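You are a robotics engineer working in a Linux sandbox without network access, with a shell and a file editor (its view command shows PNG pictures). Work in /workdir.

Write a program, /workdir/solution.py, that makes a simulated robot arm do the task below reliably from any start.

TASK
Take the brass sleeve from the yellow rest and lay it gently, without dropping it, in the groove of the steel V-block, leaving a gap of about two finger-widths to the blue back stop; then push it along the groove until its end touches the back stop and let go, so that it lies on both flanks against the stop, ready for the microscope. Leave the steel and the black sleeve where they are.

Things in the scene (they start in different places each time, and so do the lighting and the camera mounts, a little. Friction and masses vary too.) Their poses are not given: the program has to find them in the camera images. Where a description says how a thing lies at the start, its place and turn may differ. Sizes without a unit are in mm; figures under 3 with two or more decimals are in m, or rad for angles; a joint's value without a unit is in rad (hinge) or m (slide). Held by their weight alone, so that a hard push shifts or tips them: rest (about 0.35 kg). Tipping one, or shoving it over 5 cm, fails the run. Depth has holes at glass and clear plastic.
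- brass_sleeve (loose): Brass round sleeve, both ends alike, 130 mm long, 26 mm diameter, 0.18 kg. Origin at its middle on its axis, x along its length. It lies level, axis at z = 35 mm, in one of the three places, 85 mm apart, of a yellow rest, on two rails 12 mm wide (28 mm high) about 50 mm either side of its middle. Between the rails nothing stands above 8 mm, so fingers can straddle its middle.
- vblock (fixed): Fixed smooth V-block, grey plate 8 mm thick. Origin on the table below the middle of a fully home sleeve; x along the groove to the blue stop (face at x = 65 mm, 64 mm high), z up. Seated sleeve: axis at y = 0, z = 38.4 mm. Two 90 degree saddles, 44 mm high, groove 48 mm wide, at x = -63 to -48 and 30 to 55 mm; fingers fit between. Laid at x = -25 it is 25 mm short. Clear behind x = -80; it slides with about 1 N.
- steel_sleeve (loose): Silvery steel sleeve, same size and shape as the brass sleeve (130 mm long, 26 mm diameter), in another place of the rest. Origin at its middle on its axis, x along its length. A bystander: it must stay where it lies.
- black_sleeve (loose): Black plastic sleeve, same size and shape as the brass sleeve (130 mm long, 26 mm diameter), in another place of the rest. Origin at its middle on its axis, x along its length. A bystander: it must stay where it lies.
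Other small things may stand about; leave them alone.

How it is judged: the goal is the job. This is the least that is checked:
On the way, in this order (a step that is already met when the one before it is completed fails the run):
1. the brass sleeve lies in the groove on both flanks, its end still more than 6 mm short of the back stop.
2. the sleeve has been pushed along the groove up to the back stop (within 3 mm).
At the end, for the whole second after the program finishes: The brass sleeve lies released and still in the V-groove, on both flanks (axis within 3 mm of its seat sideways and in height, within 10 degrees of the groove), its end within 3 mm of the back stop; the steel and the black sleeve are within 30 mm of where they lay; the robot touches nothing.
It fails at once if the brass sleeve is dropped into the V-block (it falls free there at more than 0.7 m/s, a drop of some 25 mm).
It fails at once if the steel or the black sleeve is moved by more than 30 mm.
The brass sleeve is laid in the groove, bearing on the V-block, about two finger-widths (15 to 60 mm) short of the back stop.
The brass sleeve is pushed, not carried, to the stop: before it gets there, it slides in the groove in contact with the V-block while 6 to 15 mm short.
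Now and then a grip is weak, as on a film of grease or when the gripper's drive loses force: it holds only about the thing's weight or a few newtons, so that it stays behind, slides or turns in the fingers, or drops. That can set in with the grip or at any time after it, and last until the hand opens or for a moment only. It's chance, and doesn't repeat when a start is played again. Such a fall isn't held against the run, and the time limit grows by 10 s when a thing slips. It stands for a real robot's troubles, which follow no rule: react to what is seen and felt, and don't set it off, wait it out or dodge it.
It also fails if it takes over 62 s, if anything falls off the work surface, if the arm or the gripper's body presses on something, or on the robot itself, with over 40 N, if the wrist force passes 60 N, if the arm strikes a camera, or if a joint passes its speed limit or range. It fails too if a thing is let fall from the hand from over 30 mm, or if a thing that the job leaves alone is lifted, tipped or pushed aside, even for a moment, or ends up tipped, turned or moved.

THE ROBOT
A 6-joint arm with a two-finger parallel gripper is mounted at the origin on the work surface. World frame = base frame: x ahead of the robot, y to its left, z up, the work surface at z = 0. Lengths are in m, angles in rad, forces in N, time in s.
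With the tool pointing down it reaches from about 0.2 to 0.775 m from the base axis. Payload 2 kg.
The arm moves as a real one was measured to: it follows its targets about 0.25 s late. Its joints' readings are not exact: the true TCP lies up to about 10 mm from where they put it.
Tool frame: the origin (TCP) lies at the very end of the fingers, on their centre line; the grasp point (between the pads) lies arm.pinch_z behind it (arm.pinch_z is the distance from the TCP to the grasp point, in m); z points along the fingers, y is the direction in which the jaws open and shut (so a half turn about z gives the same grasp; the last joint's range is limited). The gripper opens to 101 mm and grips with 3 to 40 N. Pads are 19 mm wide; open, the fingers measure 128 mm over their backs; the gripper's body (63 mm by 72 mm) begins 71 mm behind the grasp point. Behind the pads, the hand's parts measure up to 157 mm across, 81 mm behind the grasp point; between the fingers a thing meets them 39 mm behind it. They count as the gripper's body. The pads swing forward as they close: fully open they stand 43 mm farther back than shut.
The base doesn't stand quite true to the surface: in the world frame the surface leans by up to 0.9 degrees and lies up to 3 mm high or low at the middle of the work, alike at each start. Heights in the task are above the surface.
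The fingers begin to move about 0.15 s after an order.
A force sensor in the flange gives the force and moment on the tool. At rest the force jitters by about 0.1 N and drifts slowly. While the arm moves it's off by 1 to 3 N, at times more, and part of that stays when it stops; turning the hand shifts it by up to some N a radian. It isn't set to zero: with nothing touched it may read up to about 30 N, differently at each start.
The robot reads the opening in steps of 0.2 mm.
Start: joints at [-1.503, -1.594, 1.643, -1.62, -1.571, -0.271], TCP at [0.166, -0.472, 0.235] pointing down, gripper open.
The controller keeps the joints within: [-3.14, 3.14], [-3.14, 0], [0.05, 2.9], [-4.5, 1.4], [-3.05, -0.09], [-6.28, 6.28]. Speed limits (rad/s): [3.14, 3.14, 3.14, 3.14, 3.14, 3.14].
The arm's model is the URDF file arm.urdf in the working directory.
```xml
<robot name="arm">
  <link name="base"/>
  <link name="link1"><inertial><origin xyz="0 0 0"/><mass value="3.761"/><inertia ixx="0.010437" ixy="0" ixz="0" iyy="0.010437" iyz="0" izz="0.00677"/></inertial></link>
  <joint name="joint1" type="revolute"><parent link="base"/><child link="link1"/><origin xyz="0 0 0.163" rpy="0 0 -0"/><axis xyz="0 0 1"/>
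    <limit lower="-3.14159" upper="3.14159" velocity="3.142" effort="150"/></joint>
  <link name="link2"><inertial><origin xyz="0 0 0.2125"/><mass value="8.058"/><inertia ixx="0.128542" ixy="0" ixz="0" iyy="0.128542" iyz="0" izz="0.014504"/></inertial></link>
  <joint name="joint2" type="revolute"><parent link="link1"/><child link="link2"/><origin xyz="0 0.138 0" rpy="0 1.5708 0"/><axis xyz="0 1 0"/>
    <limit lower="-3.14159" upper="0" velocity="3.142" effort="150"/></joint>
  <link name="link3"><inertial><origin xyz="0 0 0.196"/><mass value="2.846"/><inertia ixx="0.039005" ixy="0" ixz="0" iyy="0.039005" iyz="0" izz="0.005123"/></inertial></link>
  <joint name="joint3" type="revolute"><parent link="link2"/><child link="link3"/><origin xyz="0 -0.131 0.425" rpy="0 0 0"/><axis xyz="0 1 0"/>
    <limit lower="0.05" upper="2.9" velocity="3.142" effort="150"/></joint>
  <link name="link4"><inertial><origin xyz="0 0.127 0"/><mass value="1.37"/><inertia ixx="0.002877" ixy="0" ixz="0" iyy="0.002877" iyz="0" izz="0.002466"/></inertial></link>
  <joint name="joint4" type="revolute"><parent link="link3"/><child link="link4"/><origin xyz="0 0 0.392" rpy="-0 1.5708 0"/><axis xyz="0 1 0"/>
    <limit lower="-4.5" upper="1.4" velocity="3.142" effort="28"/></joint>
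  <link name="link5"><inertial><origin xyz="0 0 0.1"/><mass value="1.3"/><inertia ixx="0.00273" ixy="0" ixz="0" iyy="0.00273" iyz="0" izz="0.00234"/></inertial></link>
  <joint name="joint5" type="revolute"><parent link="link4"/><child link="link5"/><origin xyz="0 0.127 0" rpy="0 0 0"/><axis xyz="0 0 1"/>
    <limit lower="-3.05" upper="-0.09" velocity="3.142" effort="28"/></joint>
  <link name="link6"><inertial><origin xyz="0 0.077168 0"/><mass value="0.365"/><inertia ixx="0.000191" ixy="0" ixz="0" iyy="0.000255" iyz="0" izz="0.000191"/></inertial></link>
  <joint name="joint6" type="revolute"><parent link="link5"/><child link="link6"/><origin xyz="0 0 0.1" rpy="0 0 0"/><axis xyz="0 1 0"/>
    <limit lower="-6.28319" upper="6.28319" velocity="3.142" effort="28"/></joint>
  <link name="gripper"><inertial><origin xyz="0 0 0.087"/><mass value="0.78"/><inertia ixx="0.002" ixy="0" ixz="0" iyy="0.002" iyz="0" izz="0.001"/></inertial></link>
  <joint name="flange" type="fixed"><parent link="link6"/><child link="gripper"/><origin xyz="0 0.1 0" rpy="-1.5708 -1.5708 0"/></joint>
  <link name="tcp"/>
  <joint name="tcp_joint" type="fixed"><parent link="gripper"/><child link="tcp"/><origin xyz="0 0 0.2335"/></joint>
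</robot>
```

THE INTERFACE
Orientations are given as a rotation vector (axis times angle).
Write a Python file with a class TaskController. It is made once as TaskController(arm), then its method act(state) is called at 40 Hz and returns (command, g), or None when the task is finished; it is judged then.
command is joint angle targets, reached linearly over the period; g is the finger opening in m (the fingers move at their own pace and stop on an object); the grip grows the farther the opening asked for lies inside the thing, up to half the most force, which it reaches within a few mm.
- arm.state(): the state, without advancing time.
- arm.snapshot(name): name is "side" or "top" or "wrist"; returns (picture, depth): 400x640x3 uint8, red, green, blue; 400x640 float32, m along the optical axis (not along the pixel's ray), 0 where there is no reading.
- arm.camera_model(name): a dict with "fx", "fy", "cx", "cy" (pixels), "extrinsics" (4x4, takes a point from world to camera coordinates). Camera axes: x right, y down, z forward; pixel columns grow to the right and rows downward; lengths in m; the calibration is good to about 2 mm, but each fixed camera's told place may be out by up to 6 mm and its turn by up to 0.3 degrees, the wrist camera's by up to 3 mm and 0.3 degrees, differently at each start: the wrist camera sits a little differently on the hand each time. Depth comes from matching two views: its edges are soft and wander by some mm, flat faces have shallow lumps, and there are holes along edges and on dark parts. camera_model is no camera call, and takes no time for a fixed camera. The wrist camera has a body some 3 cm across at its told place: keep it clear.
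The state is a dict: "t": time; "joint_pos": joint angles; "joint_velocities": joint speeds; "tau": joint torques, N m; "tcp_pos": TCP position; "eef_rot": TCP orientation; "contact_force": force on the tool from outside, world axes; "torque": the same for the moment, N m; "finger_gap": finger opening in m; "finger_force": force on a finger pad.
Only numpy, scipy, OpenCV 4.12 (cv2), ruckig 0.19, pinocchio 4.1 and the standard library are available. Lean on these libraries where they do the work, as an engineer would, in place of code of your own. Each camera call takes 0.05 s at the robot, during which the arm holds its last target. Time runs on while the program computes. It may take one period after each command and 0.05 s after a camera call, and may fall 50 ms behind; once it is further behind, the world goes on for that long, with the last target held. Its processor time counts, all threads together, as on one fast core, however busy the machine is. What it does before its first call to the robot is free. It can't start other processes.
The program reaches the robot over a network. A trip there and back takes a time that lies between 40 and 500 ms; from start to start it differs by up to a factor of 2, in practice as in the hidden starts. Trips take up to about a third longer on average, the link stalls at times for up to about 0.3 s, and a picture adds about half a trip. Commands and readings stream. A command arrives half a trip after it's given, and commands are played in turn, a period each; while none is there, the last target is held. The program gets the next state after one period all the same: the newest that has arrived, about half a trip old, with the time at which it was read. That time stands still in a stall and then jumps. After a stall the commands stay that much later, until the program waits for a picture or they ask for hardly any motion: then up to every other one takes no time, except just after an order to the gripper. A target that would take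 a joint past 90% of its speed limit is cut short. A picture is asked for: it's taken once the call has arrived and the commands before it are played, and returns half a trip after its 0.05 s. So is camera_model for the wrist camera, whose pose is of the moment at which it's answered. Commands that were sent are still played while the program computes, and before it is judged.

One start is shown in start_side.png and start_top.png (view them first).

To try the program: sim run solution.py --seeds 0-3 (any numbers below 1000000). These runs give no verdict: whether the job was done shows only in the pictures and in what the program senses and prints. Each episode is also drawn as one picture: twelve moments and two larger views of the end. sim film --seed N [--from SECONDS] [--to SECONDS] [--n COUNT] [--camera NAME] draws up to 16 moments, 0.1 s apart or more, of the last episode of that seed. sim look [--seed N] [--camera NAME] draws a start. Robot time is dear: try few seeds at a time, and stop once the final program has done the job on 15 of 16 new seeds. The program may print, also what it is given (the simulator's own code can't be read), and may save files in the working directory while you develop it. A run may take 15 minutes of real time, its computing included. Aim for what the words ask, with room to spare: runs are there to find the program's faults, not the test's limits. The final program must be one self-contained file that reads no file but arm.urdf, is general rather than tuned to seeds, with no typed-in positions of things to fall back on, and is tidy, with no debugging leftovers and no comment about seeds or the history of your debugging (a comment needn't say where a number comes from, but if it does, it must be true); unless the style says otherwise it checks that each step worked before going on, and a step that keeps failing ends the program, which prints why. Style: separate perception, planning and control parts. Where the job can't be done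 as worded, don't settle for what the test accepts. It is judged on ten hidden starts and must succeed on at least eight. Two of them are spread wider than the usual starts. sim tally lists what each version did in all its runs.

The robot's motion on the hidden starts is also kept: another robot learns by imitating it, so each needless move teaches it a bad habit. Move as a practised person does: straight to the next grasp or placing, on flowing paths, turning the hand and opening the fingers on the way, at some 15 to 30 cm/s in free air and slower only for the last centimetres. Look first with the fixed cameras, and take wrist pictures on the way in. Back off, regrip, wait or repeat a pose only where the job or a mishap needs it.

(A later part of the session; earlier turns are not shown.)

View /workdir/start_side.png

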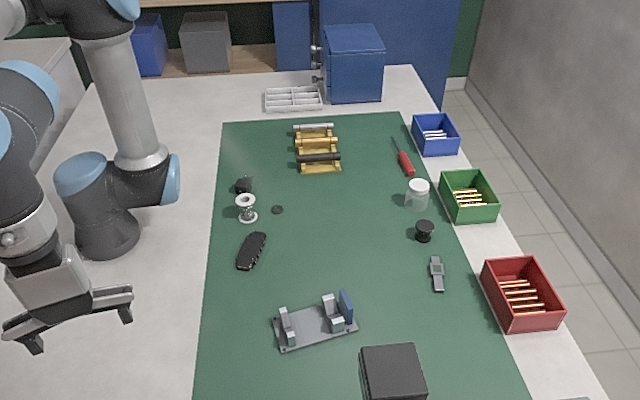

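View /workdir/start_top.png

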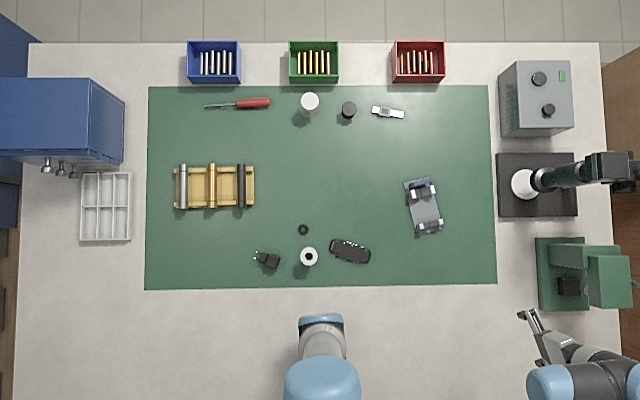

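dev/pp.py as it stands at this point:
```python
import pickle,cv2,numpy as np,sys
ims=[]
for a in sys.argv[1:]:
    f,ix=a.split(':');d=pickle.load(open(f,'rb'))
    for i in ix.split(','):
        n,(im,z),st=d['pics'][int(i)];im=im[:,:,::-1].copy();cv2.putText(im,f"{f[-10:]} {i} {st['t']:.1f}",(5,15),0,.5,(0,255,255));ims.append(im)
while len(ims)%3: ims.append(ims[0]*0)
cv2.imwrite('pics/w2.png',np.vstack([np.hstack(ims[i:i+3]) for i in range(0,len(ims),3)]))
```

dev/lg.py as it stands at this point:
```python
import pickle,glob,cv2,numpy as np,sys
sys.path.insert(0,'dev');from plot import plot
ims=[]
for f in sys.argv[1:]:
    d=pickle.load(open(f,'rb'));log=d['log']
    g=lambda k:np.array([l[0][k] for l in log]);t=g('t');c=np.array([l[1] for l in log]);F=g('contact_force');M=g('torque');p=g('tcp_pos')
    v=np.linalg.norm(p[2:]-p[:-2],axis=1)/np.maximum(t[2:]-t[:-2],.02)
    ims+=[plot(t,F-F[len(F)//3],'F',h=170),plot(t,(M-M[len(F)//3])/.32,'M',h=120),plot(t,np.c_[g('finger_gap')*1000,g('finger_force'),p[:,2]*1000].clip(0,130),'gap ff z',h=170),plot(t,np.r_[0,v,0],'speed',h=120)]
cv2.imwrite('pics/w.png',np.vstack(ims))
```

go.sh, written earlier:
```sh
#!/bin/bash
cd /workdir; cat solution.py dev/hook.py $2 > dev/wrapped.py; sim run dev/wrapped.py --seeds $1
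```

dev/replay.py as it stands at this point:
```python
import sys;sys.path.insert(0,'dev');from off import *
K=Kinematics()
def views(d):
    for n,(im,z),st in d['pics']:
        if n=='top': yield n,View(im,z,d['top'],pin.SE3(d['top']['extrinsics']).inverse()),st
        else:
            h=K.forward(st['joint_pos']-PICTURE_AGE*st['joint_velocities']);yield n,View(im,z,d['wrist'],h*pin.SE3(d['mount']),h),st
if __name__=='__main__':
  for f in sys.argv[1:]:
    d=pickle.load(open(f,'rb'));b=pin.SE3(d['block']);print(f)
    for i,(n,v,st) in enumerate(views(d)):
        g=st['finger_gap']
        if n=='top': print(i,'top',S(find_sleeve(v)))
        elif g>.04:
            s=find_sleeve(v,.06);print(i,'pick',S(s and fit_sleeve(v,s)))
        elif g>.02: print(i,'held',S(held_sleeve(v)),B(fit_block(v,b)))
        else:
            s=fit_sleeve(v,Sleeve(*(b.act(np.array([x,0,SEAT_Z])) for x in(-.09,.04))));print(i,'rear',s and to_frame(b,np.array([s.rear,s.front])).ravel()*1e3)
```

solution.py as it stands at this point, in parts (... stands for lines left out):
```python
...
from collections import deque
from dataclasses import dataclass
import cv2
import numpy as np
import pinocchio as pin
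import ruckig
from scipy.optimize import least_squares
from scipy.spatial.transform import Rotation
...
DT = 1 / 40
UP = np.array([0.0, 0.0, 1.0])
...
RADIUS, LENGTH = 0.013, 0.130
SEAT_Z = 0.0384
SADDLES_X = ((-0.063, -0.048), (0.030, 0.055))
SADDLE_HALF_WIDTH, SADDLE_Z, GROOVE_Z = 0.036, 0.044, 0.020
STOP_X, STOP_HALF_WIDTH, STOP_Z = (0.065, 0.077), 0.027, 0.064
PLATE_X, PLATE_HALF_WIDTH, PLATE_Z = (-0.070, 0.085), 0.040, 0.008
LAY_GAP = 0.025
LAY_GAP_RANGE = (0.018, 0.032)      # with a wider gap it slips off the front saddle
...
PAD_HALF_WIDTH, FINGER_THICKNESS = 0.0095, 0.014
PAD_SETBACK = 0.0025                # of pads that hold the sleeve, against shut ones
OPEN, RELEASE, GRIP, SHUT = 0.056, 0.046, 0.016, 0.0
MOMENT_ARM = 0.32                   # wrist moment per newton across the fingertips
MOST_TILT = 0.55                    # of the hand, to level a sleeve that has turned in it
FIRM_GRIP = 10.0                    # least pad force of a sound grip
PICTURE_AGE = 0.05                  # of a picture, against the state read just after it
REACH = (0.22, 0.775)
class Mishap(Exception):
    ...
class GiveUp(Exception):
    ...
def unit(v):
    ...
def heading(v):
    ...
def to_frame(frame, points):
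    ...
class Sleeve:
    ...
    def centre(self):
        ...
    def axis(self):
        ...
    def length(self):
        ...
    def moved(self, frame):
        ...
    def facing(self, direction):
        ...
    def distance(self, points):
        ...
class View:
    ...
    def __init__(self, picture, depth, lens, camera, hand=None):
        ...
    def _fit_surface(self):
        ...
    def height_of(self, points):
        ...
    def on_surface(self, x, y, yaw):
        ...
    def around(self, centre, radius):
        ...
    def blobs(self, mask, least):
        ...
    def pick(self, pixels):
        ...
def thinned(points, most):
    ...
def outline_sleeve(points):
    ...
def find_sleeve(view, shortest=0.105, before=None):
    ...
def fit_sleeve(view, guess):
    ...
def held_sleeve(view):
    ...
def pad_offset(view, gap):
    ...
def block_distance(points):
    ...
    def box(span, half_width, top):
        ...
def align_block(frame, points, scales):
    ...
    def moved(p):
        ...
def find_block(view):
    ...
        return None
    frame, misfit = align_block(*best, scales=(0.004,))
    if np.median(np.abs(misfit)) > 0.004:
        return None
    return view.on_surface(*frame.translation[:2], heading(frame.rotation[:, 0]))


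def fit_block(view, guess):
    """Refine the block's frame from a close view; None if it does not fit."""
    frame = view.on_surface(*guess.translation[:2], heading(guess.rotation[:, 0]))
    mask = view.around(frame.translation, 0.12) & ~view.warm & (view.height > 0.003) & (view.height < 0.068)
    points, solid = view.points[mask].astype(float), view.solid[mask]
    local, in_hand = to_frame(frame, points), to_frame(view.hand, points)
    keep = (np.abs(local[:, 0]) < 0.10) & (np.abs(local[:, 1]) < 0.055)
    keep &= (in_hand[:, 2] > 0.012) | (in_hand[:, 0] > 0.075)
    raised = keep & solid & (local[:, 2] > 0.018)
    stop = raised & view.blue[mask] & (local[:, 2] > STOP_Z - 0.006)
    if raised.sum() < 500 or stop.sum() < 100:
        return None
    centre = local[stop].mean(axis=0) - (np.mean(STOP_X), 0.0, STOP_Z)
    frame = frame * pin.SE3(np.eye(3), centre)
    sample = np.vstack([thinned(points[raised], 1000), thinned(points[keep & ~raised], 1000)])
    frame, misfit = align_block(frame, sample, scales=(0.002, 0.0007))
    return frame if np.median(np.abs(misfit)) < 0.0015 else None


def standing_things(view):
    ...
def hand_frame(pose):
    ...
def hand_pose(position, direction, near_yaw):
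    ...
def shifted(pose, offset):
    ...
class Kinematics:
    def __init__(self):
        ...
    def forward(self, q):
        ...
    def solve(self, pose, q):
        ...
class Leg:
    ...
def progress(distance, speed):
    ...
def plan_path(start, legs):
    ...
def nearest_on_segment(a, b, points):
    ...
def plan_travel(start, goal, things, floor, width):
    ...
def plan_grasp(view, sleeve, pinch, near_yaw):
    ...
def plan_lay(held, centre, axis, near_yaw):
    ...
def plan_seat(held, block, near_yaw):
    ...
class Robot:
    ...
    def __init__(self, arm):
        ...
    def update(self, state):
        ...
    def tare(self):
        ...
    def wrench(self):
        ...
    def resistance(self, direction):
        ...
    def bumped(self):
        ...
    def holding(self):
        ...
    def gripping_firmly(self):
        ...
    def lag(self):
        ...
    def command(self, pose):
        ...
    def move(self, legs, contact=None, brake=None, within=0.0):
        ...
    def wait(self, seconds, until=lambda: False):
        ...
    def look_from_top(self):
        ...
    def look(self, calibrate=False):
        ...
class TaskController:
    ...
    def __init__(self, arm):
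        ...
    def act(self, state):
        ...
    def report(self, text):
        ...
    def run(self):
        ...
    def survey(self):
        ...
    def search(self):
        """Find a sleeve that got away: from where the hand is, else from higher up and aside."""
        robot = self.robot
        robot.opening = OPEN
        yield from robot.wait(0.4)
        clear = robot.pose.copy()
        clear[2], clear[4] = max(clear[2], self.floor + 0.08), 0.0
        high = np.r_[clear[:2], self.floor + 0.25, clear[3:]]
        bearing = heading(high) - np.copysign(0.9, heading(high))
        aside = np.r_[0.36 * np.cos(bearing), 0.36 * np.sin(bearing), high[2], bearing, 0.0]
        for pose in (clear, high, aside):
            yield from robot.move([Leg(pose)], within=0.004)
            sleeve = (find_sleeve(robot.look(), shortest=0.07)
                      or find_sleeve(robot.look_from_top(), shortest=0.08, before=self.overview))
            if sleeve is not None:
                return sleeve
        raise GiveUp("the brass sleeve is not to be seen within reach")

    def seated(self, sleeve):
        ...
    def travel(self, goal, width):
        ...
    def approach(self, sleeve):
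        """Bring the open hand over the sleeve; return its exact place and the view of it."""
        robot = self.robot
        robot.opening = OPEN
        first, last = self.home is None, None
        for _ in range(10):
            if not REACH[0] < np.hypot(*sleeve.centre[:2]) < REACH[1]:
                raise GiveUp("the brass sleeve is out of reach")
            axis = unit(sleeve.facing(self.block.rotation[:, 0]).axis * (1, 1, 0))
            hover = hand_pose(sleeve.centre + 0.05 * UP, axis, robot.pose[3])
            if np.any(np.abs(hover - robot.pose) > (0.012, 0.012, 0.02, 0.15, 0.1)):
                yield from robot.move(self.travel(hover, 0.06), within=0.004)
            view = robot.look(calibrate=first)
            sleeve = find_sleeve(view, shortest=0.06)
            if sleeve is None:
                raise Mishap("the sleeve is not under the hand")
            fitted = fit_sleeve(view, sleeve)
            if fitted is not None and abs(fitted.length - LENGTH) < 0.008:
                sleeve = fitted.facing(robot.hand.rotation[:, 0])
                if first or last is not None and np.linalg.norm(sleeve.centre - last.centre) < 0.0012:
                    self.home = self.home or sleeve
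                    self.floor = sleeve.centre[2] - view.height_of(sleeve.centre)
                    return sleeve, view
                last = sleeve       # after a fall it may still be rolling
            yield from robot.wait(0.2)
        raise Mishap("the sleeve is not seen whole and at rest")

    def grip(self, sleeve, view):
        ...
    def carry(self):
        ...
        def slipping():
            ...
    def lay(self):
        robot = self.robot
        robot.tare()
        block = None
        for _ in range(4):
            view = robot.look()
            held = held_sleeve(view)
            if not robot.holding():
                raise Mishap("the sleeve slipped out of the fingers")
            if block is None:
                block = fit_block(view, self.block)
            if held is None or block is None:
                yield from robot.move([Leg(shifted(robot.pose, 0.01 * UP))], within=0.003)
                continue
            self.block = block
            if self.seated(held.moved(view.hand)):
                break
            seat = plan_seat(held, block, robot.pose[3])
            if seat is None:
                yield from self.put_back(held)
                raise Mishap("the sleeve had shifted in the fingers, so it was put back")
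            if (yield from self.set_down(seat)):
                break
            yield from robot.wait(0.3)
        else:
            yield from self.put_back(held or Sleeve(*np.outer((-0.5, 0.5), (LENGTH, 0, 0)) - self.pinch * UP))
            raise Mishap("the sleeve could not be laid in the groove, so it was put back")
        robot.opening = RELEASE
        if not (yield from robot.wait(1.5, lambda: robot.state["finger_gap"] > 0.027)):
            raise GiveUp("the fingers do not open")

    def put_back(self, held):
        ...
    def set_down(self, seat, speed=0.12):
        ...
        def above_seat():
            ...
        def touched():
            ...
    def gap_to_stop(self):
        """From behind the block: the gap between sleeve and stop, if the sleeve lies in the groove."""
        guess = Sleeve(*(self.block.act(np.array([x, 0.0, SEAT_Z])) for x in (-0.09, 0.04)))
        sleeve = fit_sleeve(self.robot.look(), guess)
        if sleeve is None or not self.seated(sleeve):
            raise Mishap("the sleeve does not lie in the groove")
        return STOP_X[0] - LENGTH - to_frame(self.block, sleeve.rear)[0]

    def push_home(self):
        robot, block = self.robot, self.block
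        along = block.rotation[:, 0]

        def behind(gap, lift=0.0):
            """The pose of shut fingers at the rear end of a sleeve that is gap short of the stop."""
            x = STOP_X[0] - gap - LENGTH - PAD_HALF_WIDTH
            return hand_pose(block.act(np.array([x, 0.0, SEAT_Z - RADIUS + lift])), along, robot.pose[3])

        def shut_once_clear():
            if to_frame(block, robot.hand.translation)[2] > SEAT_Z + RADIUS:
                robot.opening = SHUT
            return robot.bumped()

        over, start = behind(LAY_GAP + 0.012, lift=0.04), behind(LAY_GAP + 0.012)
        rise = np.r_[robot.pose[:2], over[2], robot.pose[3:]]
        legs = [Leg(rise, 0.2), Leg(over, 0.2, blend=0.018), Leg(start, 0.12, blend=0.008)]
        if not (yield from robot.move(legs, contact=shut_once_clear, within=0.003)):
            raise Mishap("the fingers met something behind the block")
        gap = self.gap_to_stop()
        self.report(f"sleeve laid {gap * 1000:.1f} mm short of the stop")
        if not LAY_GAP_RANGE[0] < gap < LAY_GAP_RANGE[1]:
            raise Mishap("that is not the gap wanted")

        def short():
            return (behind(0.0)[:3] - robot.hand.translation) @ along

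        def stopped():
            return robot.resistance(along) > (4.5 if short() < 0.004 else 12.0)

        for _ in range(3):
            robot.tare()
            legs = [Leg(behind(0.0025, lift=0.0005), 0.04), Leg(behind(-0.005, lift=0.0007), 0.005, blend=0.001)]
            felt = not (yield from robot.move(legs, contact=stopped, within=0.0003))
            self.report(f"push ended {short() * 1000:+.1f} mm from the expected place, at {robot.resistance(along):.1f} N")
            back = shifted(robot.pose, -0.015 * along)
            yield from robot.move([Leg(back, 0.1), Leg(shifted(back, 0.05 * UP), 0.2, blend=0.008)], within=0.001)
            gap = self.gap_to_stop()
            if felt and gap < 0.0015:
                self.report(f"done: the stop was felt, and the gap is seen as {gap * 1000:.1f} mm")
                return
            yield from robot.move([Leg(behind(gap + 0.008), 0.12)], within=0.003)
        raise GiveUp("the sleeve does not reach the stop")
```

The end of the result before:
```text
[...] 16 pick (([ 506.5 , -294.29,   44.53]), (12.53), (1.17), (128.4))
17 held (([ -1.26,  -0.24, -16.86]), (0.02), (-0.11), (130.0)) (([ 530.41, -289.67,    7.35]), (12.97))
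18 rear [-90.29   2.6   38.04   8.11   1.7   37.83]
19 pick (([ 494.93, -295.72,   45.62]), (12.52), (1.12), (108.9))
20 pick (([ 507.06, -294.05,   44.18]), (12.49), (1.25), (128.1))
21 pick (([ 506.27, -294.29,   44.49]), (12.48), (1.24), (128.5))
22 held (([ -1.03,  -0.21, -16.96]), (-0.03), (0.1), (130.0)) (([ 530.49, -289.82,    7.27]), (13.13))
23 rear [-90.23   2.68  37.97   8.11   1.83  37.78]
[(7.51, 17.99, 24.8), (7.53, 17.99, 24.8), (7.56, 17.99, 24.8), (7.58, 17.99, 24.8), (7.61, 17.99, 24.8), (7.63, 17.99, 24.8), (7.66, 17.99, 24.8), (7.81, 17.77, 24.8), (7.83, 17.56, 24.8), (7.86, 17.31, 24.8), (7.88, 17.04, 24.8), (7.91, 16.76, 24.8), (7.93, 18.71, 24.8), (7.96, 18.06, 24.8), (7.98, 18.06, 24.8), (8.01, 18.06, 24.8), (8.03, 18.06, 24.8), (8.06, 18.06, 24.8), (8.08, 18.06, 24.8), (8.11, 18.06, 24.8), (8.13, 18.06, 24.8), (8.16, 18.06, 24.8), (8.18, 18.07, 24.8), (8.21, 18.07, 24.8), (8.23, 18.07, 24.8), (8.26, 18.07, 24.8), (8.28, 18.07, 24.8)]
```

```bash
cd /workdir; python3 - <<'E'
s=open('solution.py').read()
def rep(a,b):
    global s
    assert s.count(a)==1,a
    s=s.replace(a,b)
rep('''def fit_block(view, guess):
    """Refine the block's frame from a close view; None if it does not fit."""''','''def fit_block(view, guess, rough=False):
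    """Refine the block's frame from a close view; None if it does not fit.

    A rough guess is first put right by the blue stop, which must then be in view.
    """''')
rep("(in_hand[:, 0] > 0.075)","(in_hand[:, 0] > 0.016)")
rep('''    stop = raised & view.blue[mask] & (local[:, 2] > STOP_Z - 0.006)
    if raised.sum() < 500 or stop.sum() < 100:
        return None
    centre = local[stop].mean(axis=0) - (np.mean(STOP_X), 0.0, STOP_Z)
    frame = frame * pin.SE3(np.eye(3), centre)
''','''    if raised.sum() < 300:
        return None
    if rough:
        stop = raised & view.blue[mask] & (local[:, 2] > STOP_Z - 0.006)
        if stop.sum() < 100:
            return None
        frame = frame * pin.SE3(np.eye(3), local[stop].mean(axis=0) - (np.mean(STOP_X), 0.0, STOP_Z))
''')
rep('''            if block is None:
                block = fit_block(view, self.block)
''','''            block = fit_block(view, self.block, rough=block is None) or block
''')
rep('''        sleeve = fit_sleeve(self.robot.look(), guess)
''','''        view = self.robot.look()
        sleeve = fit_sleeve(view, guess)
        self.block = fit_block(view, self.block) or self.block
''')
rep('''        robot, block = self.robot, self.block
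        along = block.rotation[:, 0]
''','''        robot = self.robot
        along = self.block.rotation[:, 0]
''')
rep("return hand_pose(block.act(np.array([x,","return hand_pose(self.block.act(np.array([x,")
rep("if to_frame(block, robot.hand.translation)[2]","if to_frame(self.block, robot.hand.translation)[2]")
open('solution.py','w').write(s)
r=open('dev/replay.py').read()
r=r.replace("print(i,'rear',s and to_frame(b,","b2=fit_block(v,b);print(i,'rear',B(b.inverse()*b2),s and to_frame(b2,").replace("B(fit_block(v,b))","B(b.inverse()*fit_block(v,b,True))")
open('dev/replay.py','w').write(r)
E
python3 -c "
import pinocchio as p;print(bool(p.SE3.Identity()))"; OMP_NUM_THREADS=1 python3 dev/replay.py data/r*.pkl | sed 's/np.float64//g;s/array//g'|grep -v -E "top|pick"
```

```text
True
data/r1799216040386.pkl
2 held (([ -0.86,  -0.13, -18.19]), (-0.26), (0.12), (130.0)) (([-0.02,  0.11,  0.25]), (0.3))
3 rear (([-1.21,  1.62,  0.62]), (0.01)) [-88.32   0.12  38.25   9.11   0.07  38.13]
4 rear (([-0.59,  1.39,  1.42]), (-0.05)) [-64.21   0.14  38.25  42.29  -0.02  38.09]
data/r1799216043341.pkl
2 held (([ -1.11,  -0.13, -17.86]), (0.03), (0.04), (130.0)) (([0.1 , 0.03, 0.31]), (0.13))
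3 rear (([-0.84,  1.66,  0.89]), (0.22)) [-89.04   0.17  38.28   6.87  -0.45  38.19]
4 rear (([-0.04,  1.01,  1.47]), (-0.04)) [-64.07   0.18  38.16  41.07   0.22  38.3 ]
data/r1799216047307.pkl
2 held (([ -1.38,  -0.05, -18.28]), (-0.01), (0.0), (130.0)) (([-0.05,  0.36,  0.21]), (-0.1))
3 rear (([-0.64,  2.25,  1.01]), (-0.47)) [-88.76  -0.26  38.04   8.86   0.02  37.93]
4 rear (([-0.2 ,  2.04,  1.68]), (-0.29)) [-63.95  -0.06  37.7   43.23  -0.13  38.05]
data/r1799216197469.pkl
2 held (([ -0.89,  -0.24, -17.31]), (0.15), (0.05), (130.0)) (([ 0.02,  0.05, -0.01]), (-0.09))
3 rear (([-1.17,  1.6 ,  0.35]), (-0.07)) [-88.27   0.13  38.19   7.6   -0.07  38.12]
4 rear (([-0.43,  1.12,  0.8 ]), (-0.22)) [-64.25   0.07  38.03  39.5   -0.09  38.24]
data/r1799216199229.pkl
2 held (([ -0.74,  -0.28, -17.3 ]), (0.24), (-0.02), (130.0)) (([-0.06,  0.09,  0.02]), (-0.12))
3 held (([ -0.8 ,  -0.3 , -13.89]), (0.49), (0.15), (130.0)) (([-0.29,  0.18,  0.17]), (-0.01))
4 rear (([-0.44,  2.89,  0.46]), (0.24)) [-88.78  -0.03  38.19   8.67  -0.74  37.88]
5 rear (([0.01, 1.55, 0.95]), (-0.15)) [-63.82   0.09  38.22  41.31   0.33  37.98]
data/r1799216202983.pkl
2 held (([ -1.4 ,  -0.27, -17.2 ]), (0.04), (0.07), (130.0)) (([-0.01, -0.29,  0.  ]), (0.35))
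3 rear (([-0.69,  1.2 ,  0.18]), (0.13)) [-88.45  -0.03  38.     8.65   0.19  38.03]
4 rear (([-0.14,  0.96,  0.74]), (0.31)) [-63.83   0.23  37.83  41.14   0.21  38.17]
data/r1799216238652.pkl
2 held (([ -0.7 ,   0.07, -17.5 ]), (0.04), (0.15), (130.0)) (([ 0.09, -0.08, -0.01]), (0.1))
3 rear (([-0.67,  1.51,  0.46]), (0.62)) [-88.96  -0.05  38.14   9.64  -0.25  38.  ]
4 rear (([-0.07,  0.71,  0.81]), (0.46)) [-63.98   0.09  38.    41.93   0.16  38.08]
data/r1799216264222.pkl
2 held (([ -1.06,   0.16, -17.15]), (-0.23), (0.18), (130.0)) (([-0.13, -0.07, -0.02]), (0.14))
3 rear (([-0.87,  1.21,  0.61]), (0.0)) [-88.62   0.    38.14  11.5    0.32  37.96]
4 rear (([-0.12,  0.74,  1.11]), (0.02)) [-63.72   0.1   37.98  43.61   0.29  38.06]
data/r1799216286563.pkl
2 held (([ -0.4 ,  -0.04, -17.87]), (-0.14), (-0.03), (130.0)) (([ 0.15, -0.69, -0.73]), (0.46))
3 rear (([-0.41,  1.41, -0.1 ]), (0.55)) [-89.42  -0.09  38.12  11.12  -0.45  38.19]
7 held (([ -1.02,   0.01, -17.15]), (-0.17), (-0.15), (130.0)) (([ 0.01, -0.39, -0.  ]), (0.46))
8 rear (([-0.44,  1.03,  0.01]), (0.29)) [-89.81  -0.08  38.1   11.35  -0.17  38.1 ]
9 rear (([-0.02,  0.62,  0.33]), (0.17)) [-63.29  -0.11  38.15  43.44   0.22  38.12]
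data/r1799216376204.pkl
2 held (([ -1.39,  -0.24, -17.55]), (-0.26), (-0.01), (130.0)) (([ 0.04, -0.16, -0.52]), (-0.3))
3 rear (([-1.09,  1.81, -0.26]), (-0.6)) [-88.94  -0.02  38.15   9.01  -0.06  38.11]
7 held (([ -0.93,  -0.23, -16.93]), (-0.1), (-0.01), (130.0)) (([0.11, 0.34, 0.11]), (-0.21))
8 rear (([-1.1 ,  1.52, -0.19]), (-0.69)) [-89.15   0.02  38.19   9.34   0.31  38.  ]
12 held (([ -1.4 ,  -0.21, -17.01]), (-0.2), (-0.04), (130.0)) (([0.07, 0.36, 0.06]), (-0.37))
13 rear (([-1.1 ,  1.71, -0.26]), (-0.62)) [-89.02   0.07  38.15   9.34   0.2   38.14]
17 held (([ -1.26,  -0.24, -16.86]), (0.02), (-0.11), (130.0)) (([-0.01,  0.18,  0.08]), (-0.15))
18 rear (([-1.13,  1.83, -0.19]), (-0.55)) [-89.19  -0.15  38.17   9.22  -0.11  38.02]
22 held (([ -1.03,  -0.21, -16.96]), (-0.03), (0.1), (130.0)) (([0.04, 0.44, 0.01]), (-0.49))
23 rear (([-1.23,  2.23, -0.25]), (-0.14)) [-89.03   0.17  38.17   9.32  -0.44  38.04]
```

```bash
cd /workdir; python3 - <<'E'
s=open('solution.py').read()
def rep(a,b):
    global s
    assert s.count(a)==1,a
    s=s.replace(a,b)
rep("return STOP_X[0] - LENGTH - to_frame(self.block, sleeve.rear)[0]","return STOP_X[0] - LENGTH - to_frame(self.block, sleeve.rear)[0] + EDGE_LOSS")
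rep("gap < 0.0015","gap < 0.002")
rep("REACH = (","EDGE_LOSS = 0.001                   # what the soft depth edge takes off a sleeve's far end\nREACH = (")
open('solution.py','w').write(s)
E
cat > dev/inj.py <<'E'
def _inject(s,st,r):
    x=s._x
    if 'a' not in x and s.robot.gripping_firmly(): x['a']=st['tcp_pos'][:2].copy()
    if 'a' in x and 't' not in x:
        b=s.block.act(np.array([-.025,0,0]))[:2]; f=np.linalg.norm(st['tcp_pos'][:2]-x['a'])/np.linalg.norm(b-x['a'])
        if f>FRAC: x['t']=st['t']; print('INJECT',st['t'],st['tcp_pos'])
    if 't' in x and st['t']<x['t']+.12: return r[0],0.034
    return r
E
mkdir -p data/old; mv data/r*.pkl data/old; dev/go.sh 4 | grep -v drawn;  dev/go.sh 9 | grep -v drawn; (cat dev/inj.py; echo FRAC=0.4) > dev/i.py; dev/go.sh 12-14 dev/i.py
```

```text
seed 4: ran (16.87 s)
  peaks (forces smoothed over 0.04 s; joint_speed as a share of its limit): {'wrist_N': 10.54, 'joint_speed': 0.21}
  printed:
    data/r6546066182.pkl
      5.8 s  sleeve gripped
     10.1 s  set down +0.0 mm from the expected height, at 3.4 N
     12.3 s  sleeve laid 25.0 mm short of the stop
     14.1 s  push ended +0.1 mm from the expected place, at 4.7 N
     15.5 s  done: the stop was felt, and the gap is seen as 0.3 mm
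1 run
seed 9: ran (17.89 s)
  peaks (forces smoothed over 0.04 s; joint_speed as a share of its limit): {'wrist_N': 8.53, 'joint_speed': 0.22}
  printed:
    data/r6609650092.pkl
      6.3 s  sleeve gripped
     11.0 s  set down +0.4 mm from the expected height, at 2.6 N
     13.2 s  sleeve laid 25.2 mm short of the stop
     15.1 s  push ended -0.5 mm from the expected place, at 4.6 N
     16.6 s  done: the stop was felt, and the gap is seen as 0.7 mm
1 run
seed 12: ran (23.21 s)
  peaks (forces smoothed over 0.04 s; joint_speed as a share of its limit): {'wrist_N': 6.9, 'joint_speed': 0.23}
  printed:
    data/r6693106195.pkl
      5.8 s  sleeve gripped
    INJECT 7.125 [0.53857322 0.12991028 0.0878156 ]
      7.5 s  the sleeve slipped in the fingers
     12.5 s  the sleeve is not under the hand
     14.1 s  the sleeve is not under the hand
     18.0 s  the sleeve is not seen whole and at rest
     21.9 s  the sleeve is not seen whole and at rest
     21.9 s  giving up: too many mishaps
seed 13: ran (27.39 s)
  peaks (forces smoothed over 0.04 s; joint_speed as a share of its limit): {'wrist_N': 6.63, 'joint_speed': 0.25}
  printed:
    data/r6693332925.pkl
      5.9 s  sleeve gripped
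      6.7 s  the sleeve slipped in the fingers
     10.0 s  sleeve gripped
    INJECT 11.5583 [0.5635257  0.03950087 0.08574071]
     12.2 s  the sleeve slipped in the fingers
     16.6 s  the sleeve is not under the hand
     21.1 s  the sleeve is not under the hand
     26.1 s  the sleeve is not under the hand
     26.1 s  giving up: too many mishaps
seed 14: ran (31.63 s, 0.05 s of it while the program computed)
  peaks (forces smoothed over 0.04 s; joint_speed as a share of its limit): {'wrist_N': 4.59, 'joint_speed': 0.22}
  printed:
    data/r6693613979.pkl
      6.5 s  sleeve gripped
    INJECT 8.025 [0.58343224 0.14608936 0.09487605]
      8.7 s  the sleeve slipped in the fingers
     16.6 s  the sleeve is not under the hand
     21.0 s  the sleeve is not under the hand
     25.3 s  the sleeve is not under the hand
     30.3 s  the sleeve is not under the hand
     30.3 s  giving up: too many mishaps
seed 12 drawn, picture: /workdir/pics/film_28_12.png
seed 13 drawn, picture: /workdir/pics/film_28_13.png
seed 14 drawn, picture: /workdir/pics/film_28_14.png
3 run
```

```bash
cd /workdir; python3 dev/pp.py data/r6693106195.pkl:2,3,4,5,6,8 data/r6693613979.pkl:2,3,4,5,6,7; OMP_NUM_THREADS=1 python3 dev/replay.py data/r6693*.pkl | sed 's/np.float64//g;s/array//g'; python3 dev/lg.py data/r6693332925.pkl
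```

View /workdir/pics/w2.png

View /workdir/pics/film_28_13.png

View /workdir/pics/w.png

```text
data/r6693106195.pkl
0 top (([581.29, 239.67,  31.97]), (-23.37), (0.31), (126.3))
1 pick (([584.26, 245.47,  44.85]), (-21.19), (0.91), (128.3))
2 pick (([491.57,  31.73,  21.37]), (-11.18), (1.1), (127.0))
3 pick None
4 pick None
5 pick None
6 pick None
7 pick None
8 pick None
9 pick None
10 pick None
11 pick None
12 pick None
13 pick None
14 pick None
15 pick None
16 pick None
17 pick None
18 pick None
19 pick None
20 pick None
21 pick None
22 pick None
23 pick None
24 pick None
25 pick None
26 pick None
27 pick None
28 pick None
29 pick None
30 pick None
31 pick None
32 pick None
33 pick None
34 pick None
data/r6693332925.pkl
0 top (([522.8 , 213.47,  36.88]), (-10.11), (-0.22), (129.7))
1 pick (([523.91, 217.4 ,  42.69]), (-9.38), (1.33), (129.0))
2 pick (([524.01, 217.3 ,  44.05]), (-9.25), (1.27), (129.1))
3 pick (([524.21, 217.3 ,  43.46]), (-9.24), (1.3), (128.2))
4 pick (([524.05, 217.33,  43.21]), (-9.4), (1.38), (129.0))
5 pick None
6 top None
7 pick None
8 pick None
9 pick None
10 top None
11 pick (([ 486.63, -157.22,   19.18]), (-28.67), (1.54), (126.8))
12 pick None
13 pick None
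14 top None
15 pick None
16 top None
17 pick None
data/r6693613979.pkl
0 top (([618.82, 321.63,  36.53]), (25.34), (-0.03), (129.8))
1 pick (([624.72, 322.79,  44.74]), (27.91), (1.47), (128.3))
2 pick None
3 top None
4 pick None
5 top None
6 pick None
7 top None
8 pick None
9 pick None
10 top None
11 pick (([561.5 , -23.95,  21.12]), (11.52), (0.86), (125.2))
12 pick None
13 pick None
14 top None
15 pick (([560.27, -23.41,  21.28]), (12.39), (1.18), (127.1))
16 pick None
17 pick None
18 top None
19 pick None
20 pick None
```

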